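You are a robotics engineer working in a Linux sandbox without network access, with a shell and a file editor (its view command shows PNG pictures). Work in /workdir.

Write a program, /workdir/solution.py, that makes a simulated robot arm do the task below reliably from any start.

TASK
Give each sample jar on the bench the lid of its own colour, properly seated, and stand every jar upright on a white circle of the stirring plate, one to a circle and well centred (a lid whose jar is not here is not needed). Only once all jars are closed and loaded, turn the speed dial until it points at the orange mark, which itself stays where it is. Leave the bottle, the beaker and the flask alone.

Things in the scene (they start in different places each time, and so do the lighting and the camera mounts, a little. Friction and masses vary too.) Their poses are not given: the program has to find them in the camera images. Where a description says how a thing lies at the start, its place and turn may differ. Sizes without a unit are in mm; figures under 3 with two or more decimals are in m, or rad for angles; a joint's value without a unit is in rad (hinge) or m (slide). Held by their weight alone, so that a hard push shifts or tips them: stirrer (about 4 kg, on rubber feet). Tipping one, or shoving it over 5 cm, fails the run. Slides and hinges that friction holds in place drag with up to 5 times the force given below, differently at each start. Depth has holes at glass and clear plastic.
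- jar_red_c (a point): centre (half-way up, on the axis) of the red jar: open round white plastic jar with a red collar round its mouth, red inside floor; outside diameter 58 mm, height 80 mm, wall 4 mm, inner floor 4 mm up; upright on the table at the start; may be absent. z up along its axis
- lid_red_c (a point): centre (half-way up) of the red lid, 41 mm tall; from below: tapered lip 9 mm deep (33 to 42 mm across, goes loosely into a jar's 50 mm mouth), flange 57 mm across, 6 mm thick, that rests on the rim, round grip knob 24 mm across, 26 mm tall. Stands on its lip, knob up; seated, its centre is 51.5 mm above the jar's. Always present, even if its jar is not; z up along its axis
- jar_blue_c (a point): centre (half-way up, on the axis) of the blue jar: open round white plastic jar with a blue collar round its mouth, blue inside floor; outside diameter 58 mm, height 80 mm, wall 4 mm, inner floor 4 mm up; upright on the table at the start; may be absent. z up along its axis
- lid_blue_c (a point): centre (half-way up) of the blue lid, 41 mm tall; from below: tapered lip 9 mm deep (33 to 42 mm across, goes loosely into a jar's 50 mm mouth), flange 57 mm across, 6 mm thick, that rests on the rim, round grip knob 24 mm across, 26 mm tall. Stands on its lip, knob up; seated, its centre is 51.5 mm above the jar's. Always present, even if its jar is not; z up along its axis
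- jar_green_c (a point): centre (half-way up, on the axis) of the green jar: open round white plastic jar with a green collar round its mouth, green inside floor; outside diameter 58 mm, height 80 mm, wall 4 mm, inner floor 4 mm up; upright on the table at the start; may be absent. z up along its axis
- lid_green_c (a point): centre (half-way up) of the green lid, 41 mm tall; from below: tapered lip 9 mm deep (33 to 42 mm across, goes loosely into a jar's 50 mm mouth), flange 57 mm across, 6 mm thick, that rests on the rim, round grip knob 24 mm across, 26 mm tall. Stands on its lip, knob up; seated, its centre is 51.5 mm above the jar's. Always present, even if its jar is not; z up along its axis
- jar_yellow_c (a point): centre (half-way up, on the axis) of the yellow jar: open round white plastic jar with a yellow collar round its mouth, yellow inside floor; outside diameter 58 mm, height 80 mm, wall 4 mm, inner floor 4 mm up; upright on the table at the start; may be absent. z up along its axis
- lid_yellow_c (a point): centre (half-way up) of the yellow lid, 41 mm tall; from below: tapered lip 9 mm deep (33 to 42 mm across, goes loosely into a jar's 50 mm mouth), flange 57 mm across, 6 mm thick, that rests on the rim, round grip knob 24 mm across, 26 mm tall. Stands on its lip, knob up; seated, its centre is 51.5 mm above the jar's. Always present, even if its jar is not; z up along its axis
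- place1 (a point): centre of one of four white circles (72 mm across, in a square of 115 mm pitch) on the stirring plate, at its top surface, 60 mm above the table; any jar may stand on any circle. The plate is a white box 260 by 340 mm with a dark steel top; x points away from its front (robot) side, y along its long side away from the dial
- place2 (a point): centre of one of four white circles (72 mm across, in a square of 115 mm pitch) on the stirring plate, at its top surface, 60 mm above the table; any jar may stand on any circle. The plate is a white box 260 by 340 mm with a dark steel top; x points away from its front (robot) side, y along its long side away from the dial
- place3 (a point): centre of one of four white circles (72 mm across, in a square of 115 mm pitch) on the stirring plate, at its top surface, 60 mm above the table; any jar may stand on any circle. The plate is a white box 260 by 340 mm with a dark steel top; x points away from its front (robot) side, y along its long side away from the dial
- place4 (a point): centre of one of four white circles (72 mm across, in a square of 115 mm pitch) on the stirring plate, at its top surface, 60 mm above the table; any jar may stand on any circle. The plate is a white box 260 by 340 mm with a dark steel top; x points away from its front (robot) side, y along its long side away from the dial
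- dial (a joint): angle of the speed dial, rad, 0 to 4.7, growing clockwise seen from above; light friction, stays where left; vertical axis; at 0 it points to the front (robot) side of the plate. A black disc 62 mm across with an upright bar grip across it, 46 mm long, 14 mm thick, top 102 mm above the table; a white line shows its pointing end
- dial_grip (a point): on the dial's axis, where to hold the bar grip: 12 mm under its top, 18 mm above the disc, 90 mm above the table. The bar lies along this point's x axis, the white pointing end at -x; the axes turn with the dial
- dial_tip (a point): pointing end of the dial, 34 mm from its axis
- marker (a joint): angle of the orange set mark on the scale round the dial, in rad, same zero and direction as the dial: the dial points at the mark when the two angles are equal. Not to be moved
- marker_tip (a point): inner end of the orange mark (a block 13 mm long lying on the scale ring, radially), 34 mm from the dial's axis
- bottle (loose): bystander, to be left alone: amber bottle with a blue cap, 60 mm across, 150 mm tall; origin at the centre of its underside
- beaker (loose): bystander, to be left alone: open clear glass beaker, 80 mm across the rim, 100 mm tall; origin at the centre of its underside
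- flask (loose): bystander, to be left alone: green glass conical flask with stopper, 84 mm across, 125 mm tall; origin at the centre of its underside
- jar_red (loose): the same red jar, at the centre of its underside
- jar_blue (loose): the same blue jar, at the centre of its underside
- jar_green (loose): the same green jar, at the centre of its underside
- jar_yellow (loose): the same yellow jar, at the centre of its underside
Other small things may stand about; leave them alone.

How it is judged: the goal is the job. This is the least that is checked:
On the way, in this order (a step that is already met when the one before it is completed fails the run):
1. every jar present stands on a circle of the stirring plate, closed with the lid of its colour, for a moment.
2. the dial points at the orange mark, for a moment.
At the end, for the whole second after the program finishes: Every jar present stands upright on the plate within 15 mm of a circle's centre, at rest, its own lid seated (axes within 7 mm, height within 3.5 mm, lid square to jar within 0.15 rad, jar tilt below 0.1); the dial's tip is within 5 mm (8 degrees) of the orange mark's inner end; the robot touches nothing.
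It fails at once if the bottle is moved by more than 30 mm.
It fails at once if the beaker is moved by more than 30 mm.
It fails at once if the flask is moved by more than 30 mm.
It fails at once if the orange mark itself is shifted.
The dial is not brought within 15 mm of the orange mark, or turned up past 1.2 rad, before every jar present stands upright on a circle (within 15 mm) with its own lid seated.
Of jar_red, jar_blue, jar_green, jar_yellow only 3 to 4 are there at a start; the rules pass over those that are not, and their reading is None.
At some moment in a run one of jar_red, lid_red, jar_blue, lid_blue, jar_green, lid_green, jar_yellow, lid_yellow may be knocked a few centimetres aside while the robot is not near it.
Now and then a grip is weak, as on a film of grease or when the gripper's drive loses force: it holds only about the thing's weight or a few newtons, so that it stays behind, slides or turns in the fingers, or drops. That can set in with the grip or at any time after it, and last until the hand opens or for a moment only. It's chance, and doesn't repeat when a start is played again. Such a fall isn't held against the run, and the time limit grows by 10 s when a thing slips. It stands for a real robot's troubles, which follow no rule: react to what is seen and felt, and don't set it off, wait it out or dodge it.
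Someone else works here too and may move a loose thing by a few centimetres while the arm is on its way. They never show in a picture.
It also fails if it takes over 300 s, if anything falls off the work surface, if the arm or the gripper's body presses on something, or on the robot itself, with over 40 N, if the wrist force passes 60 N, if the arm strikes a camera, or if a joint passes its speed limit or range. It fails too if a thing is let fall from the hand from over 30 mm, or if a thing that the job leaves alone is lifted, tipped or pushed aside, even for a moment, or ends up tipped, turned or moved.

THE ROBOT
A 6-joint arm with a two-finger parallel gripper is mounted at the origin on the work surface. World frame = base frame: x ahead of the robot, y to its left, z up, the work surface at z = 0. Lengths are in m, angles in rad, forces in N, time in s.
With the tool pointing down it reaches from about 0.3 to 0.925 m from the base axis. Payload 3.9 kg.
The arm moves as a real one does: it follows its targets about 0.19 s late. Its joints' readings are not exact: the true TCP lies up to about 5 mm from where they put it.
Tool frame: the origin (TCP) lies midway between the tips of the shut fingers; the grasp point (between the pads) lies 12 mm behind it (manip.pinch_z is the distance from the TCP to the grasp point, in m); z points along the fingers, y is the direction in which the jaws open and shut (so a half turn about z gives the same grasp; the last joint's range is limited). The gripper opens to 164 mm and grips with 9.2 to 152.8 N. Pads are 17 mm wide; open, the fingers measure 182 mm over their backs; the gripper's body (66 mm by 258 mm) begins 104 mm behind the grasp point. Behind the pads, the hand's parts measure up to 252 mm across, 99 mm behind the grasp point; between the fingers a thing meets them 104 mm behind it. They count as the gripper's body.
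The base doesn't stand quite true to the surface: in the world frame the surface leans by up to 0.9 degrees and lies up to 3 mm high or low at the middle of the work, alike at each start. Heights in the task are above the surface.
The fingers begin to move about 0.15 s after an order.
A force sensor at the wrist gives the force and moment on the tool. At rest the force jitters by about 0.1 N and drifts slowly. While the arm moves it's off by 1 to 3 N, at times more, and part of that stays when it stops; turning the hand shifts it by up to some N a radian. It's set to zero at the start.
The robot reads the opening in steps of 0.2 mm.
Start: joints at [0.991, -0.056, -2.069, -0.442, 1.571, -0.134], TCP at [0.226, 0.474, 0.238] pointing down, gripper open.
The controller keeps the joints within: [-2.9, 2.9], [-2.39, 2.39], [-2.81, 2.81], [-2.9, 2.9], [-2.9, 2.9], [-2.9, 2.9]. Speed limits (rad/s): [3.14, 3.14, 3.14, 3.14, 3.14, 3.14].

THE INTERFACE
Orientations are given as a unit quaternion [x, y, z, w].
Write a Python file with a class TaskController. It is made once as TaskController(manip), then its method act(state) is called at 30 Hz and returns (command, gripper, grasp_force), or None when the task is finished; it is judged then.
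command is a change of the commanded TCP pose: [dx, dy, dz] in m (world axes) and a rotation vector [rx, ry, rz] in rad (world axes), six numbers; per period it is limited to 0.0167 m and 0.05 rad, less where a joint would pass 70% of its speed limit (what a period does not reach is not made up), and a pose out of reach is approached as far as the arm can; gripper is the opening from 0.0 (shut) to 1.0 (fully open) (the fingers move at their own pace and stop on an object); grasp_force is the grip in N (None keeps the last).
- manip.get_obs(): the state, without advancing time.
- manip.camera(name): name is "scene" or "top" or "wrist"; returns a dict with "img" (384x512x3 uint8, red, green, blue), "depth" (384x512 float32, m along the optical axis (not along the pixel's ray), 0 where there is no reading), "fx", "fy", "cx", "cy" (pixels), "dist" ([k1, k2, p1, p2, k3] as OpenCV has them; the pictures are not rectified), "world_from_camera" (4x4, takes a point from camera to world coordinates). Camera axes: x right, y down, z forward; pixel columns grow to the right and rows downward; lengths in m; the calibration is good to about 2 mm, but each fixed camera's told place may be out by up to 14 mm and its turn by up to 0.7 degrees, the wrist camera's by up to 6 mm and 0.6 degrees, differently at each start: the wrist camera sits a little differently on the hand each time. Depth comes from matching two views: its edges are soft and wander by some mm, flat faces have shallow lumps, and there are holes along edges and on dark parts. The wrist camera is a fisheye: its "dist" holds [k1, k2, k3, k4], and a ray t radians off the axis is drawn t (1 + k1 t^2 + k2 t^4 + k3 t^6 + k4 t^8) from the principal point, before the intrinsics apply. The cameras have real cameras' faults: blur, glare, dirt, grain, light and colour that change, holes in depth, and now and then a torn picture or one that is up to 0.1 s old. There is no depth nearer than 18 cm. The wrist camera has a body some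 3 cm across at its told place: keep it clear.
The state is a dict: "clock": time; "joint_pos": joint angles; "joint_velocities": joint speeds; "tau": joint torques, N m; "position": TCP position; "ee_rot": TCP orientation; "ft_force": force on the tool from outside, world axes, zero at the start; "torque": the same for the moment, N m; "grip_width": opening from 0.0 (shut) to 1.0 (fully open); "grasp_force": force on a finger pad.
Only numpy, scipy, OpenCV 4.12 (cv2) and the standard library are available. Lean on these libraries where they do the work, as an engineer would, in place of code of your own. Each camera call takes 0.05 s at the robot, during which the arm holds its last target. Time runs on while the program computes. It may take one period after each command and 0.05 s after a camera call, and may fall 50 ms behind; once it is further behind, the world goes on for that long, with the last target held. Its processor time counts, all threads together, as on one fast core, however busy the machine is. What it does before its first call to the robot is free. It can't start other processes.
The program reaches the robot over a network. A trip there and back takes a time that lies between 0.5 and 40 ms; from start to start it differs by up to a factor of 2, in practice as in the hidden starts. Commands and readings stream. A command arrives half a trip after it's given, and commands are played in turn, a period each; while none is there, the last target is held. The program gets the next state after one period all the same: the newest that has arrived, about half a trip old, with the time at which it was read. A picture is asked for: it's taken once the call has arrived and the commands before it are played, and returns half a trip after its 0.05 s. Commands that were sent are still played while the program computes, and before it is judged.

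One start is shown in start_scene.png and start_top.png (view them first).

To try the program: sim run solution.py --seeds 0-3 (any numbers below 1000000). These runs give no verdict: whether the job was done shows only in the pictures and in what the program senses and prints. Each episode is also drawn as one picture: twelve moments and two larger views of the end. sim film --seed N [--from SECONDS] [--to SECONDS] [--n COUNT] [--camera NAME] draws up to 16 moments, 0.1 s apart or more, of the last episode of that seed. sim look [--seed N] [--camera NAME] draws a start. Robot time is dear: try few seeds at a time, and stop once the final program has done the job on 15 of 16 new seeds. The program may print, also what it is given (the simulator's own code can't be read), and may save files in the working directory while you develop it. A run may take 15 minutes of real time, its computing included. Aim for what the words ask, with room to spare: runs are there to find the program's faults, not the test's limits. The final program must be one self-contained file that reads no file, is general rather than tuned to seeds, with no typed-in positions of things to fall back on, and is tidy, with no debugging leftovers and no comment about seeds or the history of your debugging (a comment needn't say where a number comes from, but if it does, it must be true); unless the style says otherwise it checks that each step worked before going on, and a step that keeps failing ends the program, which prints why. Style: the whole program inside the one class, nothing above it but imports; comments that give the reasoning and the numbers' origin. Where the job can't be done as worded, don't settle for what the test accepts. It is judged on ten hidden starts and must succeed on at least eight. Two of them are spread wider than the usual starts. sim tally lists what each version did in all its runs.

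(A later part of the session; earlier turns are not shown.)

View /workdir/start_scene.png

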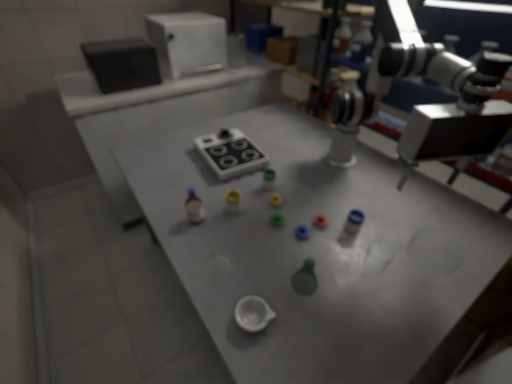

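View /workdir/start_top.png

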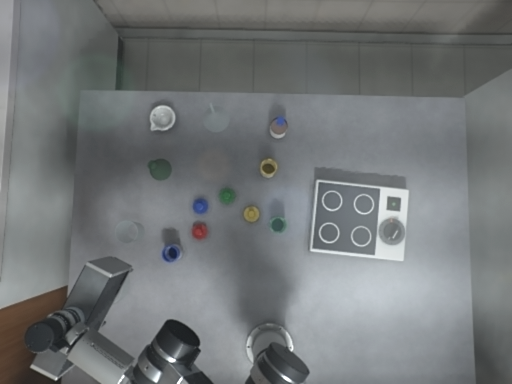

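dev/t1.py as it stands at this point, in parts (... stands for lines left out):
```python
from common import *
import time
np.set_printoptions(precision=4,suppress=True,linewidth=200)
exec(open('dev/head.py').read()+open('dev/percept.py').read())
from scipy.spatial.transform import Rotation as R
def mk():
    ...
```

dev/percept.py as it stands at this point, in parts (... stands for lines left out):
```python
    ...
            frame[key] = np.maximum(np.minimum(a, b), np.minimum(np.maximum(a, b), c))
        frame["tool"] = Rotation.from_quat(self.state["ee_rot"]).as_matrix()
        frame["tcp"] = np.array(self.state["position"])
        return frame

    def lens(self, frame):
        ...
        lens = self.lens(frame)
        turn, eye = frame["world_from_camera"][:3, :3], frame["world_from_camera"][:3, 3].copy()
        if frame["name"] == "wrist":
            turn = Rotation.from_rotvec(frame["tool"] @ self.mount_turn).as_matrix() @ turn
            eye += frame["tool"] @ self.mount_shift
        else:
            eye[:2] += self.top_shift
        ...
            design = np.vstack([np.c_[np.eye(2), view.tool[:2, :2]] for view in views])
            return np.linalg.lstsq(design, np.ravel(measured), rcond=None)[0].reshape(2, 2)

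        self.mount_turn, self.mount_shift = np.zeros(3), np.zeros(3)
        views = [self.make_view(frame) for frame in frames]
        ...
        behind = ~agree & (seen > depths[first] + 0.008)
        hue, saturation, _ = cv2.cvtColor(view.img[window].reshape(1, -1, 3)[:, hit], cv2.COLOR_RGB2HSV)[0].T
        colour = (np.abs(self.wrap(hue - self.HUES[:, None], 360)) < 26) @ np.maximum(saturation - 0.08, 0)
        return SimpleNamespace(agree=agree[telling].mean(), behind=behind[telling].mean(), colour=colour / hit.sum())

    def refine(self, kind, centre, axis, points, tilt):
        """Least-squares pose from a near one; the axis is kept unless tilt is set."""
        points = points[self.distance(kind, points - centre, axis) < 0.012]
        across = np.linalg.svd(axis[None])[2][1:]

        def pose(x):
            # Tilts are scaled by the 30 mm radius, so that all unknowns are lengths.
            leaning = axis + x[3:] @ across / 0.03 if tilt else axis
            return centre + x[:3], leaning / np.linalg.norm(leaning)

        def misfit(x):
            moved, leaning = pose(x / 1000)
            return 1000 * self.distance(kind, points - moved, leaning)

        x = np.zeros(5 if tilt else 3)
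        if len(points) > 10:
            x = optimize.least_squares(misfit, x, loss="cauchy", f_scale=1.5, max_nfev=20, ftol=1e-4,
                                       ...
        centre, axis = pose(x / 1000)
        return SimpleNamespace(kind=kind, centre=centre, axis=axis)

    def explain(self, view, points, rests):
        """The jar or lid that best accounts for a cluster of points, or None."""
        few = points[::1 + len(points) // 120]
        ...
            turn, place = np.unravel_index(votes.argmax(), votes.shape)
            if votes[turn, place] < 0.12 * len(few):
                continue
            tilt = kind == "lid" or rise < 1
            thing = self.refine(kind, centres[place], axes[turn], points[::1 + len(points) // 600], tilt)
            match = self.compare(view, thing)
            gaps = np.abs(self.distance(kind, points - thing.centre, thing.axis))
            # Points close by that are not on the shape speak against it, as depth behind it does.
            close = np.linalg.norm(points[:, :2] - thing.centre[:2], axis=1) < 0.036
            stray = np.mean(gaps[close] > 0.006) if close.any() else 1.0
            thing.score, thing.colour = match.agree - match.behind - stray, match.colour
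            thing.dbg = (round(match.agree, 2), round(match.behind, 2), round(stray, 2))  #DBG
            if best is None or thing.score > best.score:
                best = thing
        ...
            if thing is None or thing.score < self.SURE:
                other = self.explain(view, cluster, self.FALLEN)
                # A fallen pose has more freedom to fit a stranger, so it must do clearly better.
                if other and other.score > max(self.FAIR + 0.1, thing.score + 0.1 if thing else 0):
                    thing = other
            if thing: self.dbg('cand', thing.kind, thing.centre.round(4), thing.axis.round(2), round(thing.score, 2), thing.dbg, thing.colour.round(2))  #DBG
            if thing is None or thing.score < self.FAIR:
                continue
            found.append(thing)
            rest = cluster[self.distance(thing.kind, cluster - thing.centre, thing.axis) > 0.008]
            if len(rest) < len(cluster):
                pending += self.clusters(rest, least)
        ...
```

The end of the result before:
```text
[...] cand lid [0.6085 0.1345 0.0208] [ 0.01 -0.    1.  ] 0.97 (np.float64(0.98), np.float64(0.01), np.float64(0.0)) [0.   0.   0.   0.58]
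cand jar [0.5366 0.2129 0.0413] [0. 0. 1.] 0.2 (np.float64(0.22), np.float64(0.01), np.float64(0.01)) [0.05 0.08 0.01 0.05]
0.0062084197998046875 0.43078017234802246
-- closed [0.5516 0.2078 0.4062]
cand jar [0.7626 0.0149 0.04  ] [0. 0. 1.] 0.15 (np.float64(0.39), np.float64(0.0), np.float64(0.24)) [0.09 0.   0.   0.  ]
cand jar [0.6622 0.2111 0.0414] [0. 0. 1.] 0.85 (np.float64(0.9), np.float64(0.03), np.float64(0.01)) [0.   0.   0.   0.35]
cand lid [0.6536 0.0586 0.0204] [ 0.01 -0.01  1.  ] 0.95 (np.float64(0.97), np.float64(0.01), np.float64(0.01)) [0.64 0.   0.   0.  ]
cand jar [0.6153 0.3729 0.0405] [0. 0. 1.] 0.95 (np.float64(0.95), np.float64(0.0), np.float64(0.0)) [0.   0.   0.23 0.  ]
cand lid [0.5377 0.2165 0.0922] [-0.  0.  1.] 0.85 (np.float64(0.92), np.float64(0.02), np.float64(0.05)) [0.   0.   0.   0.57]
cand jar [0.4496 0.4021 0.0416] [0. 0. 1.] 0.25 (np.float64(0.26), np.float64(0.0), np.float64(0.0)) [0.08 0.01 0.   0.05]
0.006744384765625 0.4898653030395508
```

```bash
cd /workdir; python3 - <<'E'
s=open('dev/percept.py').read()
s=s.replace('''    def refine(self, kind, centre, axis, points, tilt):
        """Least-squares pose from a near one; the axis is kept unless tilt is set."""''','''    def refine(self, kind, centre, axis, points, free):
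        """Least-squares pose from a near one: all five freedoms if free, else only x and y."""''')
s=s.replace('''            leaning = axis + x[3:] @ across / 0.03 if tilt else axis
''','''            x = np.pad(x, (0, 5 - len(x)))
            leaning = axis + x[3:] @ across / 0.03
''').replace("np.zeros(5 if tilt else 3)","np.zeros(5 if free else 2)")
s=s.replace('''            tilt = kind == "lid" or rise < 1
''','''            # A standing jar shows mostly wall, which fixes neither its height nor its tilt.
            free = kind == "lid" or abs(rise) < 1
''').replace("// 600], tilt)","// 600], free)")
s=s.replace('''            gaps = np.abs(self.distance(kind, points - thing.centre, thing.axis))
''','').replace('''            close = np.linalg.norm(points[:, :2] - thing.centre[:2], axis=1) < 0.036
            stray = np.mean(gaps[close] > 0.006) if close.any() else 1.0
''','''            close = np.linalg.norm(points[:, :2] - thing.centre[:2], axis=1) < 0.044
            stray = np.mean(self.gaps(thing, points[close]) > 0.006) if close.any() else 1.0
''')
s=s.replace("thing.dbg = (round(match.agree, 2), round(match.behind, 2), round(stray, 2))","thing.dbg = np.round((match.agree, match.behind, stray), 2)")
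s=s.replace('''    def explain(self''','''    def raised(self, thing):
        """True of a lid that is too high to lie on bench or plate, and so lies on a jar."""
        return thing.kind == "lid" and thing.centre[2] - self.support(thing.centre[:2]) > 0.062

    def gaps(self, thing, points):
        """How far points are from the thing or, for a raised lid, from the jar it must lie on."""
        gaps = np.abs(self.distance(thing.kind, points - thing.centre, thing.axis))
        if self.raised(thing):
            jar = self.at_height(thing.centre[:2], self.support(thing.centre[:2]) + 0.04)
            play = 0.004 if self.level(thing) else 0.012
            gaps = np.minimum(gaps, np.abs(self.distance("jar", points - jar, self.UP)) - play)
        return gaps

    @staticmethod
    def level(thing):
        """Tilted by under 0.1 rad; a lid caught on a jar's rim by its lip tilts 9 / 50 = 0.18."""
        return thing.axis[2] > np.cos(0.1)

    def explain(self''')
s=s.replace("        return SimpleNamespace(agree=agree[telling].mean(), behind=behind[telling].mean(), colour=colour / hit.sum())",
'''        # Grain adds to all four colours alike.
        colour = (colour - np.median(colour)) / hit.sum()
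        return SimpleNamespace(agree=agree[telling].mean(), behind=behind[telling].mean(), colour=colour)''')
s=s.replace("max(self.FAIR + 0.1, thing.score + 0.1 if thing else 0)","(thing.score + 0.1 if thing else 0)")
s=s.replace('''            if thing is None or thing.score < self.FAIR:
''','''            if thing is None or thing.score < (self.FAIR if thing.colour.max() > self.TINT else self.SURE):
''')
s=s.replace("cluster[self.distance(thing.kind, cluster - thing.centre, thing.axis) > 0.008]","cluster[self.gaps(thing, cluster) > 0.008]")
s=s.replace("if thing: self.dbg('cand'","if thing and 0.3 < thing.score < 0.75: self.dbg('cand'")
open('dev/percept.py','w').write(s)
E
cat >> dev/head.py <<'E'
    # Fit scores: jars and lids in full view score 0.8 to 1, the other things on the bench under
    # 0.5. Between FAIR and SURE a fit counts only if it shows at least the TINT of some colour.
    FAIR, SURE, TINT = 0.55, 0.78, 0.015

    # The hand, from the robot's description.
    FULL_OPENING = 0.164
    PINCH = 0.0115          # grasp point behind the TCP
    BODY_ABOVE = 0.110      # lowest part of the body above the TCP: 99 mm + PINCH
    CAMERA_AHEAD = 0.066    # along the tool's x
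    ARM_OFFSET = 0.070      # the wrist lies this far left of the arm's plane (fitted to joint readings)
    TOOL_LENGTH = 0.38      # TCP to the fifth joint's axis (likewise)
    NEAREST, FARTHEST = 0.305, 0.88

    # The things weigh about 1 N. A light grip also lets them slide before a jam reaches 60 N.
    GRIP = 16.0
    # Contact adds some 22 N per mm and the arm is 0.25 s late, so this speed stays under 35 N.
    CREEP = 0.006
    # Room kept beside and below the hand in transit. A jar can slide nearly 30 mm in the fingers.
    SIDE_ROOM, HEAD_ROOM = 0.022, 0.032
    # Survey height, well over the glassware, and places to look from as (azimuth, radius).
    # The first three cover the bench's middle; the rest serve to find something that got away.
    SURVEY_HEIGHT = 0.32
    OUTLOOKS = ((0.85, 0.40), (0.40, 0.58), (0.20, 0.32), (-0.45, 0.36), (-1.15, 0.36),
                (-0.55, 0.66), (0.0, 0.70), (0.75, 0.70), (1.30, 0.36))
    TRIES = 5               # per step
    DEADLINE = 292          # s

    def __init__(self, manip):
        self.manip = manip
        self.fields = {kind: self.make_field(kind) for kind in self.PROFILES}
        self.lenses = {}
        self.mount_turn, self.mount_shift = np.zeros(3), np.zeros(3)    # wrist camera, tool axes
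        self.top_shift = np.zeros(2)
        self.plane = np.zeros(3)        # the bench: world z = plane . (x, y, 1)
        self.plate = None               # (x, y, yaw)
        self.bystanders = np.zeros((0, 3))
        self.things, self.wanted = [], set()
        self.held = None
        self.dial_angle = self.mark_angle = self.top_view = None
        self.state = self.pose = self.rotation = None
        self.opening, self.force = self.FULL_OPENING, self.GRIP
        self.program = self.job()

    def act(self, state):
        self.state = state
        self.log.append((state, None if self.pose is None else self.pose.copy(), self.held is not None))  #DBG
        try:
            return next(self.program)
        except StopIteration:
            print(f"Done after {state['clock']:.0f} s.")
        except self.Failure as reason:
            print(f"Stopped after {state['clock']:.0f} s: {reason}.")
        self.save()  #DBG
        return None

    log, frames = [], []  #DBG
    def dbg(self, *a):  #DBG
        np.set_printoptions(precision=4, suppress=True, linewidth=200); print('  %.1f' % self.state['clock'], *a)  #DBG
    def save(self):  #DBG
        import pickle, time; n = 'data/r_%d.pkl' % (time.time() * 100 % 1e8); print(n)  #DBG
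        pickle.dump(dict(log=self.log, frames=self.frames, by=self.bystanders, **{k: getattr(self, k) for k in ('mount_turn', 'mount_shift', 'top_shift', 'plate')}), open(n, 'wb'))  #DBG
E
sed -i 's/^        return frame$/        self.frames.append((self.state["clock"], frame))  #DBG\n        return frame/' dev/percept.py
cat > dev/task.py <<'E'
    # ------------------------------------------------------------------ the job

    def job(self):
        yield from self.survey()
        tries = {}
        while True:
            label, action = self.next_step()
            if action is None:
                # All seems closed and loaded: make sure with a fresh view before going on.
                if not (yield from self.inspect()):
                    label, action = "check the plate", iter(())
                elif self.dial_is_set():
                    return
                else:
                    label, action = "set the dial", self.set_dial()
            tries[label] = tries.get(label, 0) + 1
            if tries[label] > self.TRIES:
                raise self.Failure(f"could not {label} in {self.TRIES} tries")
            if self.state["clock"] > self.DEADLINE:
                raise self.Failure(f"no time left to {label}")
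            print(f"{self.state['clock']:5.1f} s: {label}")
            try:
                yield from action
            except self.Slip as slip:
                print(f"{self.state['clock']:5.1f} s: {slip}")
                yield from self.recover()

    def next_step(self):
        """(description, action) of the most useful thing to do; (None, None) if all is in place."""
        jars, lids = self.identify()
        if self.missing():
            return f"find {self.missing()}", self.search()
        steps = []      # (rank, tie-break, description, action, its arguments)
        for colour, jar in jars.items():
            name, lid, cover = self.COLOURS[colour], lids[colour], self.lid_on(jar)
            reach = np.linalg.norm(jar.centre[:2] - self.plate[:2])
            closed = cover is lid and self.is_seated(lid)
            if self.is_fallen(jar):
                steps.append((2, 0, f"stand the {name} jar up", self.stand_up, jar))
            elif cover and not closed and (cover is not lid or not self.is_placed(jar)) and not self.is_fallen(cover):
                steps.append((0, 0, f"clear the {name} jar's mouth", self.put_aside, cover))
            elif cover and self.is_fallen(cover):
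                steps.append((0, 0, f"turn over the lid on the {name} jar", self.stand_up, cover))
            elif not self.is_placed(jar):
                # Nearest jar first, so that none is carried over another.
                steps.append((1, reach, f"load the {name} jar", self.load, jar))
            elif self.is_fallen(lid):
                steps.append((4, 0, f"stand the {name} lid up", self.stand_up, lid))
            elif not closed:
                # Farthest jar first, for the same reason.
                away = np.linalg.norm(jar.centre[:2] - np.mean([t.centre[:2] for t in lids.values()], axis=0))
                steps.append((3, -away, f"close the {name} jar", self.close, lid, jar))
        if not steps:
            return None, None
        # A thing that is hemmed in waits until its neighbours have gone.
        _, _, label, action, *arguments = min(steps, key=lambda s: (self.plan_grasp(s[4]).room < 0.004, s[0], s[1]))
        return label, action(*arguments)

    def survey(self):
        """Calibrate the wrist camera, and map the plate, the jars, the lids and all else."""
        self.rotation = Rotation.from_quat(self.state["ee_rot"])
        ahead = self.rotation.apply([1, 0, 0])
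        self.pose = np.r_[self.state["position"], np.arctan2(ahead[1], ahead[0]), 0]
        frames, tops = [self.grab()], [self.grab("top")]
        yield from self.move(np.r_[self.pose[:2], self.SURVEY_HEIGHT], settle=False)
        for azimuth, radius in self.OUTLOOKS[:3]:
            yield from self.travel(radius * self.heading(azimuth), self.SURVEY_HEIGHT, azimuth)
            frames.append(self.grab())
            if self.plate is None:
                self.plate = self.find_plate(self.make_view(tops[-1]))
                if self.plate is None:
                    tops.append(self.grab("top"))
        if self.plate is None:
            raise self.Failure("the stirring plate is not to be seen")

        # Turning on the spot keeps the arm's own errors the same in all views.
        turned, azimuth = [], np.arctan2(self.plate[1], self.plate[0])
        for count, turn in enumerate((1.5, 0.0, -1.5, -0.75, 0.75), 1):
            yield from self.travel(self.plate[:2], self.SURVEY_HEIGHT, azimuth + turn)
            turned.append(self.grab())
            if count >= 3 and self.calibrate(turned):
                break
        else:
            raise self.Failure("the plate's circles are not to be seen")
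        tops.append(self.grab("top"))

        # Tie the top camera to the plate, too: it sees the colours under another exposure.
        seen, share = self.fit_circles(self.make_view(tops[-2]), self.plate, 0.033)
        if share > 0.4:
            self.top_shift = self.plate[:2] - seen[:2]
        tops = [self.make_view(frame) for frame in tops]
        self.top_view = tops[-2]
        views = [self.make_view(frame) for frame in frames + turned]
        for view in views:
            self.update(view)
        for view in tops:
            for thing in self.things:
                thing.colour = np.maximum(thing.colour, self.compare(view, thing).colour)
        self.map_bystanders(views + tops)
        self.plane = views[-1].plane
        yield from self.touch_plate()
        self.dbg('cal', self.mount_turn, self.mount_shift, self.plate, self.top_shift)  #DBG
        for t in self.things: self.dbg(t.kind, t.centre, t.colour.round(2), round(t.score, 2))  #DBG

    def touch_plate(self):
        """Feel the plate's top, which gives the camera's height on the hand."""
        self.opening = 0.0
        # The camera's place is good to 6 mm.
        yield from self.travel(self.plate[:2], self.PLATE_TOP + 0.04, self.pose[3])
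        yield from self.move(self.to_world(self.plate[:2], self.PLATE_TOP + 0.010), speed=0.08)
        if not (yield from self.creep_down(0.020)):
            raise self.Failure("the plate's top is not where it was seen")
        error = self.PLATE_TOP - self.to_bench(self.pose[:3])[2]
        self.mount_shift[2] += error
        self.plane = self.plane - error * self.UP

    def search(self):
        for azimuth, radius in self.OUTLOOKS:
            yield from self.travel(radius * self.heading(azimuth), self.SURVEY_HEIGHT, azimuth)
            self.look()
            if not self.missing():
                return

    def recover(self):
        """After a slip: get clear, let the thing come to rest and see where it went."""
        self.held = None
        yield from self.move(self.to_world(self.pose[:2], max(self.pose[2] + 0.05, 0.22)), speed=0.2, settle=False)
        yield from self.move(self.pose[:3], pitch=0.0, settle=False)
        yield from self.look_at(self.pose[:2], 0.25, self.pose[3], behind=0.09)

    def inspect(self):
        """Look at the plate afresh; True if every jar stands closed on a circle."""
        for turn in (0.0, 0.9, -0.9):
            since = self.state["clock"]
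            yield from self.look_at(self.plate[:2], 0.26, self.plate[2] + turn, behind=0.09)
            if self.next_step()[1] is not None:
                return False
            jars, lids = self.identify()
            if all(lids[colour].seen > since for colour in jars):
                return True
        return False

    def load(self, jar):
        """Stand a jar on a free circle."""
        circles = self.from_plate(self.CIRCLES)
        others = [t for t in self.things if t is not jar and t is not self.lid_on(jar)]
        # 66 mm between centres leaves 8 mm between two of these 58 mm things.
        blockers = [[t for t in others if np.linalg.norm(t.centre[:2] - circle) < (0.08 if self.is_fallen(t) else 0.066)]
                    for circle in circles]
        free = [circle for circle, things in zip(circles, blockers) if not things]
        if not free:
            strays = [t for things in blockers for t in things
                      if not (self.raised(t) or t.kind == "jar" and self.is_placed(t))]
            if strays:
                yield from (self.stand_up if self.is_fallen(strays[0]) else self.put_aside)(strays[0])
            return
        # Fill the far circles first; a jar that is on the plate already goes to the nearest.
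        choose = min if self.over_plate(jar.centre[:2]) else max
        circle = choose(free, key=lambda circle: np.linalg.norm(circle - jar.centre[:2]))
        if (yield from self.pick(jar)):
            yield from self.put_down(circle, self.PLATE_TOP)

    def close(self, lid, jar):
        """Put a lid on a jar, looking at the jar once more with the lid in hand."""
        if not (yield from self.pick(lid)):
            return
        colour = next((c for c, thing in self.identify()[0].items() if thing is jar), None)
        for attempt in range(4):
            if jar is None or self.is_fallen(jar) or self.lid_on(jar):
                break
            rim = jar.centre[2] + self.HEIGHT["jar"] / 2
            yaw = self.plan_release(jar.centre[:2], rim) + (0.6 if attempt > 1 else 0)
            since = self.state["clock"]
            # 62 mm behind the jar, the lid in the fingers no longer hides it.
            yield from self.look_at(jar.centre[:2], rim + self.held.hang + self.HEAD_ROOM, yaw, behind=0.062 + 0.01 * attempt)
            jar = self.identify()[0].get(colour)
            if jar and jar.seen > since and not self.is_fallen(jar) and not self.lid_on(jar):
                # The lip goes 9 mm into the mouth.
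                yield from self.put_down(jar.centre[:2], rim, depth=0.009, yaw=yaw)
                return
        yield from self.put_down(self.free_spot(), 0.0)

    def put_aside(self, thing):
        if (yield from self.pick(thing)):
            yield from self.put_down(self.free_spot(), 0.0)

    def stand_up(self, thing):
        """Tip a fallen thing towards upright by leaning the hand over, on a clear part of the bench.

        Leaning by 70 degrees leaves a lying jar 20 degrees off upright (it rights itself from 38)
        and a lid 52 (it rights itself from 78). One that is upside down takes two rounds.
        """
        if not (yield from self.pick(thing)):
            return
        if self.held.axis[0] < -0.5:
            # Gripped the wrong way round, the lean would take the camera down to the bench.
            # Lay it down with its mouth or knob away from the base, for the next round.
            spot = self.free_spot()
            yield from self.put_down(spot, 0.0, yaw=np.arctan2(spot[1], spot[0]) + np.pi / 2)
            return
        spot, yaw = self.leaning_spot()
        yield from self.travel(spot, self.held.hang + self.HEAD_ROOM, yaw)
        self.feel_held(self.make_view(self.grab()))
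        yield from self.move(self.to_world(spot, max(self.to_bench(self.pose[:3])[2], 0.085)), settle=False)
        yield from self.move(self.pose[:3], pitch=-self.LEAN)
        centre, axis = self.held_pose()
        drop = centre[2] - self.half_height(thing.kind, axis[2])
        yield from self.move(self.pose[:3] - (drop - 0.007) * self.UP, speed=0.08)
        yield from self.creep_down(0.013)
        yield from self.release(0.03)
        # Back out along the fingers, while the thing rocks upright between them.
        yield from self.wait(0.5)
        yield from self.move(self.pose[:3] - 0.07 * self.rotation.apply(self.UP) + 0.03 * self.UP, speed=0.1, settle=False)
        yield from self.move(self.to_world(self.pose[:2], 0.17), speed=0.2, settle=False)
        yield from self.move(self.pose[:3], pitch=0.0, settle=False)
        yield from self.look_at(spot, 0.2, yaw)

    # ------------------------------------------------------------------ picking and placing

    def plan_grasp(self, thing):
        """Where and at which yaw to grip from above, with the most room around the hand."""
        xy, axis = thing.centre[:2], thing.axis
        azimuth, lean = np.arctan2(xy[1], xy[0]), np.arctan2(axis[1], axis[0])
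        turns = np.radians(np.arange(-100, 101, 5))
        cost = 0.001 * np.abs(turns)
        if not self.is_fallen(thing) and thing.kind == "jar":
            # Tips 47 mm up: above the centre of mass, with the body over the 150 mm bottle.
            point, width = thing.centre + 0.007 * self.UP, 0.058
        elif not self.is_fallen(thing):
            # Tips 6 mm over the flange, which leaves 20 mm of the knob between the pads.
            point, width = thing.centre + 0.009 * axis - 0.0085 * self.UP, 0.024
            if not self.level(thing):
                # Jaws that close along the lean set the lid straight.
                point[2] += 0.02 * np.hypot(axis[0], axis[1])
                cost = cost + 0.01 * np.abs(np.cos(azimuth + turns - lean))
        else:
            # Across the jar, or across the lid's flange, whose middle is 8.5 mm under its centre.
            middle = thing.centre - (0.0085 * axis if thing.kind == "lid" else 0)
            point, width = middle - 0.010 * self.UP, 0.058
            if self.raised(thing):
                point[2] = max(point[2], self.support(xy) + self.HEIGHT["jar"] + 0.002)
            if axis[2] > -0.9:
                # The jaws must close across the axis, best with its upper end on the camera's side.
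                turn = self.wrap(lean - azimuth)
                turns = np.array([turn if abs(turn) < 2.4 else self.wrap(turn + np.pi)])
                cost = np.zeros(1)
        obstacles = self.obstacles(but=(thing, self.lid_on(thing)))
        best = None
        # 14 mm a side covers any error of sight; less is for tight places.
        for spare, price in ((0.028, 0.0), (0.018, 0.006), (0.012, 0.009)):
            rooms = np.array([self.room(obstacles, point, azimuth + turn, width + spare) for turn in turns])
            merit = np.minimum(rooms, 0.025) - cost - price
            i = merit.argmax()
            if best is None or merit[i] > best.merit:
                best = SimpleNamespace(point=point, yaw=azimuth + turns[i], width=width, opening=width + spare,
                                       room=rooms[i], merit=merit[i])
        return best

    def plan_release(self, xy, z):
        """Yaw with the most room for setting the held thing down, near the present one."""
        azimuth = np.arctan2(xy[1], xy[0])
        yaws = azimuth + np.radians(np.arange(-100, 101, 5))
        obstacles, point = self.obstacles(), self.at_height(xy, z + self.held.hang)
        rooms = np.array([self.room(obstacles, point, yaw, self.held.width + 0.022) for yaw in yaws])
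        return yaws[np.argmax(np.minimum(rooms, 0.025) - 0.001 * np.abs(yaws - azimuth))]

    def pick(self, thing):
        """Look again, grip and lift. False if the thing is not where it was; nothing is held then."""
        top = self.surface(self.lid_on(thing) or thing)[:, 2].max()
        grasp = self.plan_grasp(thing)
        self.opening = grasp.opening
        # Should it hide in a hole of the depth picture, another viewpoint brings it out.
        for behind, above in ((0.050, 0.05), (0.085, 0.10), (0.110, 0.07)):
            since = self.state["clock"]
            yield from self.look_at(thing.centre[:2], top + above, grasp.yaw, behind)
            if not any(thing is other for other in self.things):
                return False
            if thing.seen > since:
                break
        else:
            self.forget(thing)
            return False
        grasp = self.plan_grasp(thing)
        self.dbg('grasp', thing.centre, thing.axis.round(2), round(thing.score, 2), 'yaw %.2f open %.3f room %.3f' % (grasp.yaw, grasp.opening, grasp.room))  #DBG
        if grasp.room < 0.001 or not self.NEAREST - 0.04 < np.linalg.norm(grasp.point[:2]) < self.FARTHEST + 0.03:
            print("    there is no room to grip it")
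            return False
        self.opening = grasp.opening
        yield from self.travel(grasp.point[:2], top + self.HEAD_ROOM, grasp.yaw)
        # Somebody may have moved it at the last moment; its front half is still in view.
        view = self.make_view(self.grab())
        if self.compare(view, self.lid_on(thing) or thing).behind > 0.3:
            self.dbg('moved at last moment')  #DBG
            yield from self.look_at(thing.centre[:2], top + 0.1, grasp.yaw, behind=0.08)
            return False
        yield from self.move(self.to_world(grasp.point[:2], grasp.point[2]), speed=0.13, guard=True)
        width = yield from self.grip()
        self.dbg('width %.4f force %.1f' % (width, self.state['grasp_force']), self.state['ft_force'])  #DBG
        if abs(width - grasp.width) > 0.005 or self.state["grasp_force"] < self.GRIP / 2:
            print("    the grip did not take")
            self.opening = grasp.opening
            yield from self.wait(0.5)
            return False

        # Closing centres the thing between the jaws.
        tool = self.rotation.inv()
        offset = tool.apply(thing.centre - self.to_bench(np.array(self.state["position"]))) * (1, 0, 1)
        axis = tool.apply(thing.axis) * (1, 0, 1)
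        rider = self.lid_on(thing)
        self.held = SimpleNamespace(thing=thing, rider=rider, offset=offset, axis=axis / np.linalg.norm(axis), width=width,
                                    hang=offset[2] + self.half_height(thing.kind, thing.axis[2]))
        self.forget(thing, rider)
        floor = self.floor(self.obstacles(), self.pose[:2], self.pose[3])
        yield from self.move(self.to_world(self.pose[:2], max(floor, grasp.point[2] + 0.03)), speed=0.15)
        self.feel_held(self.make_view(self.grab()))
        return True

    def held_pose(self):
        return self.to_bench(self.pose[:3]) + self.rotation.apply(self.held.offset), self.rotation.apply(self.held.axis)

    def feel_held(self, view):
        """Measure how the held thing sits in the fingers now, in case it has slid or turned."""
        held, kind = self.held, self.held.thing.kind
        tcp = self.to_bench(view.tcp, view.plane)
        local = (view.points[view.depth > 0] - tcp) @ view.tool
        local = local[(np.abs(local[:, 0]) < 0.05) & (np.abs(local[:, 1]) < 0.031)
                      & (local[:, 2] > -0.06) & (local[:, 2] < held.hang + 0.015)]
        local = local[::1 + len(local) // 300]
        if len(local) < 40 or held.rider:
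            self.dbg('held unseen', len(local))  #DBG
            return
        # Between flat pads it can only slide down or forward, and swing about the jaws' axis.
        slides = held.offset + np.mgrid[-0.008:0.009:0.002, 0:1, -0.004:0.031:0.002].reshape(3, -1).T
        axes = Rotation.from_rotvec(np.outer(np.arange(-0.6, 0.61, 0.1), (0, 1, 0))).apply(held.axis)
        votes = np.array([np.exp(-(self.distance(kind, local - slides[:, None], axis, order=0) / 0.002) ** 2).mean(axis=1)
                          for axis in axes])
        unmoved = np.exp(-(self.distance(kind, local - held.offset, held.axis) / 0.002) ** 2).mean()
        turn, slide = np.unravel_index(votes.argmax(), votes.shape)
        self.dbg('held', len(local), 'unmoved %.2f best %.2f' % (unmoved, votes.max()), slides[slide] - held.offset, (turn - 6) / 10, round(self.state['grasp_force'], 1))  #DBG
        # Only a sliver of it is in view, so it takes a clearly better fit to overrule the grasp.
        if votes.max() > unmoved + 0.25:
            print("    it has shifted in the fingers")
            held.offset, held.axis = slides[slide], axes[turn]
            held.hang = held.offset[2] + self.half_height(kind, -held.axis[2])

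    def put_down(self, xy, z, depth=0.0, yaw=None):
        """Lower the held thing's underside to z at xy, up to depth further, let go and look."""
        held = self.held
        yaw = self.plan_release(xy, z) if yaw is None else yaw
        yield from self.travel(xy, z + held.hang + self.HEAD_ROOM, yaw)
        self.feel_held(self.look(update=False))
        centre, axis = self.held_pose()
        foot = centre - axis * self.HEIGHT[held.thing.kind] / 2 * (axis[2] > 0.7)
        goal = self.pose[:2] + xy - foot[:2]
        # Stop 4 mm short, twice the error of height, and feel for the rest.
        yield from self.move(self.to_world(goal, z + held.hang + 0.004), speed=0.1, guard=True)
        touched = yield from self.creep_down(0.008 + depth)
        centre, axis = self.held_pose()
        self.dbg('down', touched, 'gap %.4f' % (self.to_bench(self.pose[:3])[2] - held.hang - z + depth))  #DBG
        yield from self.release(0.022)
        # Note it where it should be: the look that follows confirms that, or strikes it out.
        held.thing.centre, held.thing.axis = centre, axis
        self.things.append(held.thing)
        if held.rider:
            held.rider.centre = centre + self.SEATED * self.UP
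            self.things.append(held.rider)
        top = self.surface(held.rider or held.thing)[:, 2].max()
        yield from self.move(self.to_world(self.pose[:2], top + 0.015), speed=0.15, settle=False)
        yield from self.look_at(xy, top + 0.05, yaw)
        self.dbg('placed', held.thing.centre - self.at_height(xy, z), held.thing.axis.round(3), 'age %.1f' % (self.state['clock'] - held.thing.seen), round(held.thing.score, 2))  #DBG

    def grip(self):
        """Close until the fingers stand still; gives the width."""
        self.opening = 0.0
        yield from self.wait(0.3)
        still, width = 0, self.width()
        for _ in range(2 * self.RATE):
            yield from self.step()
            still = still + 1 if abs(self.width() - width) < 0.0003 else 0
            width = self.width()
            if still >= 4:
                break
        return width

    def release(self, spare):
        self.held = None
        self.opening = self.width() + spare
        for _ in range(2 * self.RATE):
            yield from self.step()
            if self.width() > self.opening - 0.003:
                return
        raise self.Failure("the fingers do not open")

    def width(self):
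        return self.state["grip_width"] * self.FULL_OPENING

    # ------------------------------------------------------------------ the dial

    def dial_is_set(self):
        """Within 3 degrees, of the 8 allowed."""
        return self.dial_angle is not None and abs(self.dial_angle - self.mark_angle) < np.radians(3)

    def set_dial(self):
        """Turn the dial to the mark, or as far as one grip allows, and read it again."""
        if self.dial_angle is None:
            # It starts between 0 and 1.2 rad, which tells the bar's two ends apart.
            yield from self.read_dial(0.6)
        start, centre = self.dial_angle, self.dial_centre
        # Under half a turn at a time, so that the bar's ends cannot be mixed up after a slip.
        turn = np.clip(self.mark_angle - start, -2.7, 2.7)
        # The dial counts clockwise. Of the two ways to hold the bar, take the one that keeps the
        # last joint nearer its middle, and stay 0.25 rad inside that joint's range.
        middle = np.arctan2(centre[1], centre[0]) - np.arcsin(self.ARM_OFFSET / np.linalg.norm(centre))
        yaw = middle + self.wrap(self.plate[2] - start - turn / 2 - middle, np.pi) + turn / 2
        if abs(yaw - middle) > 2.65:
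            yaw -= np.pi * np.sign(yaw - middle)
        end = np.clip(yaw - turn, middle - 2.65, middle + 2.65)
        self.opening = 0.038
        yield from self.travel(centre, 0.102 + self.HEAD_ROOM, yaw)
        # Tips 9 mm over the disc; the body then passes 19 mm over the lids.
        yield from self.move(self.to_world(centre, 0.081), speed=0.1, guard=True)
        rest = yield from self.mean_force()
        width = yield from self.grip()
        self.dbg('dial grip', width, self.state['ft_force'] - rest)  #DBG
        if abs(width - 0.014) < 0.005:
            seconds = 0.5 + abs(end - yaw) / 0.7
            shares = (1 - np.cos(np.linspace(0, np.pi, round(seconds * self.RATE)))) / 2
            for share in np.r_[np.zeros(6), shares, np.ones(14)]:
                # Yield to sideways force, so that a grip off the axis does not drag the plate.
                # The gain keeps this stable at 22 N/mm and 0.25 s of lag; 2 N is the sensor's error.
                push = (self.state["ft_force"] - rest)[:2]
                size = np.linalg.norm(push)
                if size > 35:
                    break
                give = push * max(size - 2, 0) / max(size, 1) * 0.00015 / self.RATE
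                yield from self.step(np.r_[self.pose[:2] + give, self.pose[2], yaw + share * (end - yaw), 0])
            self.dbg('dial end', self.pose[:2] - centre, self.state['ft_force'] - rest, self.width(), start + yaw - end)  #DBG
        yield from self.release(0.024)
        yield from self.move(self.to_world(self.pose[:2], 0.125), speed=0.12, settle=False)
        yield from self.read_dial(start + (yaw - self.pose[3]) / 2)

    def read_dial(self, expected):
        """Measure the dial (the reading within a quarter turn of the expected one) and the mark."""
        for turn in (0.0, -0.7, 0.7):
            # With the camera straight over the dial, neither bar nor jars hide the scale.
            view = yield from self.look_at(self.from_plate(self.DIAL), 0.135, self.plate[2] + turn, self.CAMERA_AHEAD)
            points = view.points[view.depth > 0]
            # The bar's top is 102 mm up and its ends are 24 mm from the axis.
            near = np.linalg.norm(points[:, :2] - self.from_plate(self.DIAL), axis=1) < 0.04
            bar = points[near & (np.abs(points[:, 2] - 0.102) < 0.006), :2]
            if len(bar) < 100:
                continue
            middle, size, degrees = cv2.minAreaRect(bar.astype(np.float32))
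            along = np.linalg.eigh(np.cov(bar.T))[1][:, 1]
            self.dbg('bar', len(bar), (np.array(middle) - self.plate[:2]) @ self.spin(self.plate[2]), (bar.mean(0) - self.plate[:2]) @ self.spin(self.plate[2]), np.array(size), self.wrap(np.radians(degrees) - np.arctan2(along[1], along[0]), np.pi / 2))  #DBG
            if abs(max(size) - 0.046) > 0.008:
                continue
            self.dial_centre = (np.array(middle) + self.from_plate(self.DIAL)) / 2
            mark = self.find_mark(view)
            if mark is None:
                continue
            self.mark_angle = mark if self.mark_angle is None else self.mark_angle
            self.dial_angle = expected + self.wrap(self.plate[2] - np.arctan2(along[1], along[0]) - expected, np.pi)
            print(f"    dial at {self.dial_angle:.2f} rad, mark at {self.mark_angle:.2f} rad")
            return
        raise self.Failure("the dial or its mark cannot be made out")

    def find_mark(self, view):
        """The mark's angle, or None. It shows as orange, and as a 3 mm step on the scale ring."""
        angles = np.radians(np.arange(360.0))
        spokes = self.heading(self.plate[2] + np.pi - angles)
        # Along the block, 34 to 47 mm out, at its top, measured to be 69 mm up.
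        ring = self.at_height(self.dial_centre + np.linspace(0.037, 0.044, 6)[:, None, None] * spokes, 0.069)
        height = np.where(view.depth > 0, np.clip(view.points[..., 2], 0.06, 0.072), np.nan)
        # Each cue with the least noise to be assumed of it.
        cues = [(self.sample(v, v.img[..., 0] - v.img[..., 2], ring), least) for v, least in ((view, 0.006), (self.top_view, 0.015))]
        cues.append((self.sample(view, height, ring, order=0), 0.0003))
        total = np.zeros(360)
        for values, least in cues:
            known = np.isfinite(values)
            if known.any():
                profile = np.where(known, values, np.median(values[known])).mean(axis=0)
                profile = ndimage.gaussian_filter1d(profile - ndimage.median_filter(profile, 61, mode="wrap"), 2, mode="wrap")
                total += profile / max(1.48 * np.median(np.abs(profile)), least)
                self.dbg('cue', np.radians(profile.argmax()).round(3), (profile.max() / max(1.48 * np.median(np.abs(profile)), least)).round(1))  #DBG
        # The scale ends at 4.7 rad, 270 degrees.
        peak = total[:275].argmax()
        if total[peak] < 5:
            return None
        window = np.arange(peak - 12, peak + 13)
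        return np.radians(np.average(window, weights=np.maximum(total[window] - total[peak] / 3, 0)))

    # ------------------------------------------------------------------ what is known of the bench

    def look(self, update=True):
        view = self.make_view(self.grab())
        self.plane = view.plane
        if update:
            self.update(view)
        return view

    def look_at(self, xy, z, yaw, behind=0.055):
        """Look at a place from just behind it: the hand hides what is under and behind the TCP."""
        stand = xy - behind * self.heading(yaw)
        radius = np.linalg.norm(stand)
        # Close to the base the hand cannot stand back, and goes higher instead.
        z += 3 * max(self.NEAREST - radius, 0)
        yield from self.travel(stand * np.clip(radius, self.NEAREST, self.FARTHEST) / radius, z, yaw)
        return self.look()

    def update(self, view):
        """Bring the list of jars and lids in line with a view."""
        now, found = self.state["clock"], self.detect(view)
        fresh, unseen = [], list(self.things)
        for new in found:
            apart = [np.linalg.norm(old.centre - new.centre) + (old.kind != new.kind) for old in unseen]
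            # Two of a kind cannot stand this close, so it is the same one.
            if apart and min(apart) < 0.04:
                old = unseen.pop(np.argmin(apart))
                vars(old).update(vars(new), colour=np.maximum(old.colour, new.colour))
                new = old
            else:
                self.dbg('new', new.kind, new.centre, new.axis.round(2), round(new.score, 2), new.colour.round(2)) if len(self.bystanders) else 0  #DBG
            new.seen = now
            fresh.append(new)
        # A seated lid hides its jar, which is within the lip's 4 mm of play.
        for lid in [t for t in fresh if self.is_seated(t)]:
            if any(t.kind == "jar" and np.linalg.norm(t.centre[:2] - lid.centre[:2]) < 0.02 for t in fresh):
                continue
            apart = [np.linalg.norm(t.centre[:2] - lid.centre[:2]) + (t.kind != "jar") for t in unseen]
            if apart and min(apart) < 0.055:
                jar = unseen.pop(np.argmin(apart))
            else:
                jar = SimpleNamespace(kind="jar", colour=lid.colour.copy(), score=lid.score)
            jar.centre = self.at_height(lid.centre[:2], self.support(lid.centre[:2]) + self.HEIGHT["jar"] / 2)
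            jar.axis, jar.seen = self.UP, now
            fresh.append(jar)
        # What was not found is kept, unless the view goes through it or another has its place.
        kept = [old for old in unseen if self.compare(view, old).behind < 0.35
                and all(np.linalg.norm(old.centre - new.centre) > 0.025 for new in fresh)]
        for o in unseen: self.dbg('gone', o.kind, o.centre) if not any(o is k for k in kept) else 0  #DBG
        self.things = fresh + kept

    def forget(self, *things):
        self.things = [t for t in self.things if all(t is not other for other in things)]

    def identify(self):
        """Jars and lids by colour number. There is at most one of each, which settles faint ones."""
        named = []
        for kind in ("jar", "lid"):
            things = [t for t in self.things if t.kind == kind]
            evidence = np.array([t.colour for t in things]).reshape(-1, 4)
            expected = np.array([kind == "lid" or colour in self.wanted for colour in range(4)])
            pairs = zip(*optimize.linear_sum_assignment(evidence + self.TINT * expected, maximize=True))
            chosen = {}
            for i, colour in pairs:
                clear = evidence[i].max() > self.TINT
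                if evidence[i, colour] > evidence[i].max() / 2 if clear else expected[colour]:
                    chosen[colour] = things[i]
            named.append(chosen)
        self.wanted |= set(named[0])
        return named

    def missing(self):
        """Names something that the job needs and whose place is not known, or gives None."""
        for kind, known in zip(("jar", "lid"), self.identify()):
            for colour in sorted(self.wanted - set(known)):
                return f"the {self.COLOURS[colour]} {kind}"
        return "at least three jars" if len(self.wanted) < 3 else None

    def lid_on(self, thing):
        if thing.kind == "jar" and not self.is_fallen(thing):
            for lid in self.things:
                if self.raised(lid) and np.linalg.norm(lid.centre[:2] - thing.centre[:2]) < 0.03:
                    return lid
        return None

    @staticmethod
    def is_fallen(thing):
        """Leaning by over 40 degrees, too far to grip as if it stood."""
        return thing.axis[2] < 0.77

    def is_seated(self, thing):
        height = self.support(thing.centre[:2]) + self.HEIGHT["jar"] / 2 + self.SEATED
        return thing.kind == "lid" and self.level(thing) and abs(thing.centre[2] - height) < 0.003

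    def is_placed(self, jar):
        """Well centred on a circle. A closed jar is judged by its lid, which has some play."""
        off = np.linalg.norm(self.from_plate(self.CIRCLES) - jar.centre[:2], axis=1).min()
        return not self.is_fallen(jar) and off < (0.008 if self.lid_on(jar) else 0.006)

    # ------------------------------------------------------------------ keeping clear

    def map_bystanders(self, views):
        """Everything else on the bench, as columns (x, y, top).

        Glass gives no depth, so the map starts full and each view carves away the space that it
        sees through. What is left, less the plate and the jars and lids, is to be kept clear of.
        """
        cell = 0.008
        low, high = np.r_[self.BENCH_LOW, 0.02], np.r_[self.BENCH_HIGH, 0.27]
        shape = ((high - low) / cell).astype(int)
        index = np.indices(shape).reshape(3, -1).T
        for view in views:
            # Single missing pixels are noise. Widening the rest allows for the camera's errors.
            depth = cv2.medianBlur(view.depth.astype(np.float32), 3)
            depth = cv2.erode(depth, np.ones((3, 3) if view.name == "wrist" else (9, 9), np.uint8))
            pixels, distance = self.project(view, low + index * cell)
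            clear_to = ndimage.map_coordinates(depth, pixels.T[::-1], order=0)
            index = index[(distance < 0.05) | (distance > clear_to - 0.006)]
        xy = low[:2] + index[:, :2] * cell
        known = self.over_plate(xy, 0.016) | (np.linalg.norm(xy, axis=1) < 0.16)
        for thing in self.things:
            known |= np.linalg.norm(xy - thing.centre[:2], axis=1) < 0.044
        solid = np.zeros(shape, bool)
        solid[tuple(index[~known].T)] = True
        # Specks, and whatever does not stand on the bench, are left-overs of the carving.
        labels, count = ndimage.label(solid, np.ones((3, 3, 3)))
        real = np.isin(np.arange(count + 1), labels[..., :2]) & (np.bincount(labels.ravel()) > 12)
        real[0] = False
        layers = (real[labels] * np.arange(1, shape[2] + 1)).max(axis=2)
        self.bystanders = self.at_height(low[:2] + np.argwhere(layers) * cell, low[2] + (layers[layers > 0] - 0.5) * cell)

    def obstacles(self, but=()):
        """Points (x, y, top) on all that stands on the bench."""
        if self.plate is None:
            return self.bystanders
        box = np.stack(np.meshgrid(np.linspace(-1, 1, 27), np.linspace(-1, 1, 35)), axis=-1).reshape(-1, 2)
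        bar = self.DIAL + 0.024 * self.heading(np.linspace(0, 2 * np.pi, 16))
        parts = [self.bystanders, self.at_height(self.from_plate(self.PLATE_MIDDLE + box * self.PLATE_HALF), self.PLATE_TOP),
                 self.at_height(self.from_plate(bar), 0.102)]
        return np.vstack(parts + [self.surface(t) for t in self.things if all(t is not other for other in but)])

    def beside_hand(self, obstacles, xy, yaw, opening, solid):
        """For fingers, body and camera: each obstacle's distance in plan, and the part's height over the TCP."""
        x, y = ((obstacles[:, :2] - xy) @ self.spin(yaw)).T

        def box(x, y, half_x, half_y):
            return np.hypot(np.maximum(np.abs(x) - half_x, 0), np.maximum(np.abs(y) - half_y, 0))

        # The fingers are 9 mm thick, and widen above their 17 mm pads.
        fingers = box(x, y, 0.013, opening / 2 + 0.009) if solid else box(x, np.abs(y) - opening / 2 - 0.0045, 0.013, 0.0045)
        return [(fingers, 0.0), (box(x, y, 0.033, 0.129), self.BODY_ABOVE), (box(x - self.CAMERA_AHEAD, y, 0.02, 0.03), 0.21)]

    def room(self, obstacles, point, yaw, opening):
        """Least gap between the upright hand, its TCP at the point, and any obstacle."""
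        obstacles = obstacles[np.linalg.norm(obstacles[:, :2] - point[:2], axis=1) < 0.17]
        return min(np.hypot(beside, np.maximum(point[2] + above - obstacles[:, 2], 0)).min(initial=1.0)
                   for beside, above in self.beside_hand(obstacles, point[:2], yaw, opening, solid=False))

    def floor(self, obstacles, xy, yaw):
        """Lowest TCP height at which the hand and its load may pass this place."""
        parts = self.beside_hand(obstacles, xy, yaw, max(self.opening, self.width()), solid=True)
        hang = self.held.hang if self.held else 0.0
        if self.held:
            radius = 0.05 if self.held.axis[2] > -0.77 else 0.029
            parts.append((np.linalg.norm(obstacles[:, :2] - xy, axis=1) - radius, -hang))
        tops = [obstacles[beside < self.SIDE_ROOM, 2].max(initial=0) - above for beside, above in parts]
        return max(*tops, hang) + self.HEAD_ROOM

    def open_spots(self):
        """Reachable places well in from the bench's edges with 90 mm clear all round, nearest first."""
        spots = np.mgrid[0.1:self.BENCH_HIGH[0] - 0.17:0.02, self.BENCH_LOW[1] + 0.17:self.BENCH_HIGH[1] - 0.17:0.02].reshape(2, -1).T
        radius = np.linalg.norm(spots, axis=1)
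        spots = spots[(radius > 0.36) & (radius < 0.75) & (cKDTree(self.obstacles()[:, :2]).query(spots)[0] > 0.09)]
        if not len(spots):
            raise self.Failure("there is no free place on the bench")
        return spots[np.argsort(np.linalg.norm(spots - self.pose[:2], axis=1))]

    def free_spot(self):
        return self.open_spots()[0]

    def leaning_spot(self):
        """Place and yaw at which the hand can lean over without touching anything.

        It leans across the arm's plane, fingers to the left, where the fifth joint does the work,
        and a little towards the base, which lifts the link before that joint away from the bench.
        """
        obstacles, inward = self.obstacles(), 0.2
        length = self.TOOL_LENGTH * np.sin(self.LEAN)
        for spot in self.open_spots():
            left = self.ARM_OFFSET + length * np.cos(inward)
            out = np.sqrt(max(spot @ spot - left ** 2, 0))
            if out + length * np.sin(inward) < 0.33:
                continue
            yaw = np.arctan2(spot[1], spot[0]) - np.arctan2(left, out) + np.pi / 2 + inward
            x, y = ((obstacles[:, :2] - spot) @ self.spin(yaw)).T
            # The body comes down almost to the bench; wrist and link stay 70 mm over it.
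            body = (x > -0.32) & (x < 0.04) & (np.abs(y) < 0.16)
            wrist = (np.abs(x + length) < 0.17) & (y > -0.1) & (y < 0.33) & (obstacles[:, 2] > 0.05)
            if not np.any(body | wrist):
                return spot, yaw
        raise self.Failure("there is no room to stand a fallen thing up")

    # ------------------------------------------------------------------ motion

    def to_world(self, xy, z):
        return np.r_[xy, z + self.plane @ (xy[0], xy[1], 1)]

    def step(self, pose=None):
        """One period, commanding a pose: world x, y, z, the yaw of the tool's x, and its pitch."""
        command = np.zeros(6)
        if pose is not None:
            rotation = Rotation.from_euler("xyz", (np.pi, pose[4], pose[3]))
            command = np.r_[pose[:3] - self.pose[:3], (rotation * self.rotation.inv()).as_rotvec()]
            self.pose, self.rotation = np.array(pose), rotation
        yield command, self.opening / self.FULL_OPENING, self.force
        if self.held and self.width() < self.held.width - 0.008:
            raise self.Slip(f"the {self.held.thing.kind} slipped out of the fingers")

    def wait(self, seconds):
        for _ in range(round(seconds * self.RATE)):
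            yield from self.step()

    def mean_force(self):
        readings = []
        for _ in range(3):
            yield from self.step()
            readings.append(self.state["ft_force"])
        return np.mean(readings, axis=0)

    def follow(self, path, speed, settle=True, guard=False):
        """Run along a path of poses. A 0.4 s window rounds start, stop and corners."""
        path = np.vstack([self.pose, path])
        moves = np.diff(path, axis=0)
        # 1.1 rad/s and the speeds used are below the controller's limits, so nothing is cut off.
        times = np.maximum(np.linalg.norm(moves[:, :3], axis=1) / speed, np.linalg.norm(moves[:, 3:], axis=1) / 1.1)
        times = np.r_[0, np.cumsum(times + 1e-6)]
        window = np.hanning(14)[1:-1]
        ticks = np.arange(-len(window) + 2, np.ceil(times[-1] * self.RATE) + len(window)) / self.RATE
        poses = np.array([np.convolve(np.interp(ticks, times, column), window / window.sum(), "valid") for column in path.T]).T
        rest = np.array(self.state["ft_force"])
        for pose in poses:
            yield from self.step(pose)
            # Moving the hand's own mass accounts for up to 5 N.
            if guard and np.linalg.norm(self.state["ft_force"] - rest) > 12:
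                yield from self.back_off(0.003)
                if self.held:
                    yield from self.wait(0.3)
                    return
                raise self.Slip("the fingers ran into something")
        if settle:
            yield from self.settle()

    def settle(self):
        """Wait for the arm to arrive, making up for what the controller may have cut off."""
        for _ in range(3):
            for _ in range(self.RATE):
                yield from self.step()
                actual = Rotation.from_quat(self.state["ee_rot"])
                if (np.linalg.norm(self.state["position"] - self.pose[:3]) < 0.001
                        and (actual * self.rotation.inv()).magnitude() < 0.004
                        and np.abs(self.state["joint_velocities"]).max() < 0.015):
                    return
            self.dbg('unsettled', self.state["position"] - self.pose[:3], (actual * self.rotation.inv()).magnitude(), self.state['joint_pos'], self.state['joint_velocities'], self.state['ft_force'])  #DBG
            if np.linalg.norm(self.state["ft_force"]) > 8:
                yield from self.back_off(0.001)
                return
            goal = self.pose
            self.pose, self.rotation = np.r_[self.state["position"], goal[3:]], actual
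            yield from self.follow(goal, 0.1, settle=False)
        raise self.Failure("the arm does not reach its target")

    def move(self, world, pitch=None, speed=0.25, settle=True, guard=False):
        """Straight to a world position, keeping the yaw."""
        pitch = self.pose[4] if pitch is None else pitch
        yield from self.follow(np.r_[world, self.pose[3], pitch], speed, settle, guard)

    def travel(self, xy, z, yaw):
        """Round the base to a place, as low as is safe, so that what slips has not far to fall.

        The hand ends at z, or higher if something stands in the way there.
        """
        start = self.to_bench(self.pose[:3])
        azimuths = np.arctan2((start[1], xy[1]), (start[0], xy[0]))
        yaw = azimuths[1] + self.wrap(yaw - azimuths[1])
        count = 2 + int((np.linalg.norm(xy - start[:2]) + 0.13 * abs(yaw - self.pose[3])) / 0.012)
        radii = np.linspace(np.linalg.norm(start[:2]), np.linalg.norm(xy), count)
        route = radii[:, None] * self.heading(np.linspace(*azimuths, count))
        yaws = np.linspace(self.pose[3], yaw, count)
        obstacles = self.obstacles()
        obstacles = obstacles[cKDTree(route).query(obstacles[:, :2], distance_upper_bound=0.17)[0] < 1]
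        floors = np.array([self.floor(obstacles, place, turn) for place, turn in zip(route, yaws)])
        # Loaded, keep to the floor; empty, never dip below the line between the two ends.
        heights = floors if self.held else np.maximum(floors, np.linspace(start[2], z, count))
        heights[0], heights[-1] = max(heights[0], start[2]), max(heights[-1], z)
        # Climb and sink at 45 degrees, and do not dip between things less than 10 cm apart.
        heights = ndimage.grey_closing(heights, size=9, mode="nearest")
        apart = np.linalg.norm(route[:, None] - route, axis=2)
        heights = (heights - apart).max(axis=1)
        path = [np.r_[self.to_world(place, height), turn, 0] for place, height, turn in zip(route, heights, yaws)]
        if heights[0] > start[2] + 0.015:
            yield from self.follow(path[0], 0.25, settle=False)
        path.append(np.r_[self.to_world(xy, max(z, floors[-1])), yaw, 0])
        yield from self.follow(path, 0.24 if self.held else 0.33)

    def creep_down(self, distance):
        """Sink slowly until something bears the hand; False if nothing does within the distance."""
        rest = yield from self.mean_force()
        steps = round(distance / self.CREEP * self.RATE)
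        # The last few periods only let the arm catch up.
        for tick in range(steps + 8):
            yield from self.step(self.pose - (0, 0, self.CREEP / self.RATE * (tick < steps), 0, 0))
            # At this pace the reading wanders by under 1 N.
            if self.state["ft_force"][2] - rest[2] > 2.5:
                yield from self.back_off(0.0)
                yield from self.wait(0.2)
                return True
        return False

    def back_off(self, height):
        """Take back at once the part of the descent that the arm has not made yet."""
        goal = self.state["position"][2] + height
        while self.pose[2] < goal - 1e-6:
            yield from self.step(self.pose + (0, 0, min(goal - self.pose[2], 0.011), 0, 0))

E
python3 - <<'E'
s=open('dev/head.py').read()
s=s.replace('''    RATE = 30''','''    class Slip(Exception):
        """An action broke off, and the bench has to be looked at again."""

    RATE = 30''').replace("    NEAREST, FARTHEST = 0.305, 0.88\n","    NEAREST, FARTHEST = 0.305, 0.88\n    LEAN = np.radians(70)   # as far as the hand can lean with its body clear of the bench\n")
s=s.replace("self.dial_angle = self.mark_angle = self.top_view = None","self.dial_centre = self.dial_angle = self.mark_angle = self.top_view = None")
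open('dev/head.py','w').write(s)
E
cat > dev/build.sh <<'E'
cd /workdir; (cat dev/head.py; echo; cat dev/task.py dev/percept.py) > dev/dbg.py
grep -v '#DBG' dev/dbg.py | cat -s | sed '/^class TaskController/i\\' | sed -e :a -e '/^\n*$/{$d;N;ba' -e '}' > solution.py
E
sh dev/build.sh; time sim run dev/dbg.py --seeds 0
```

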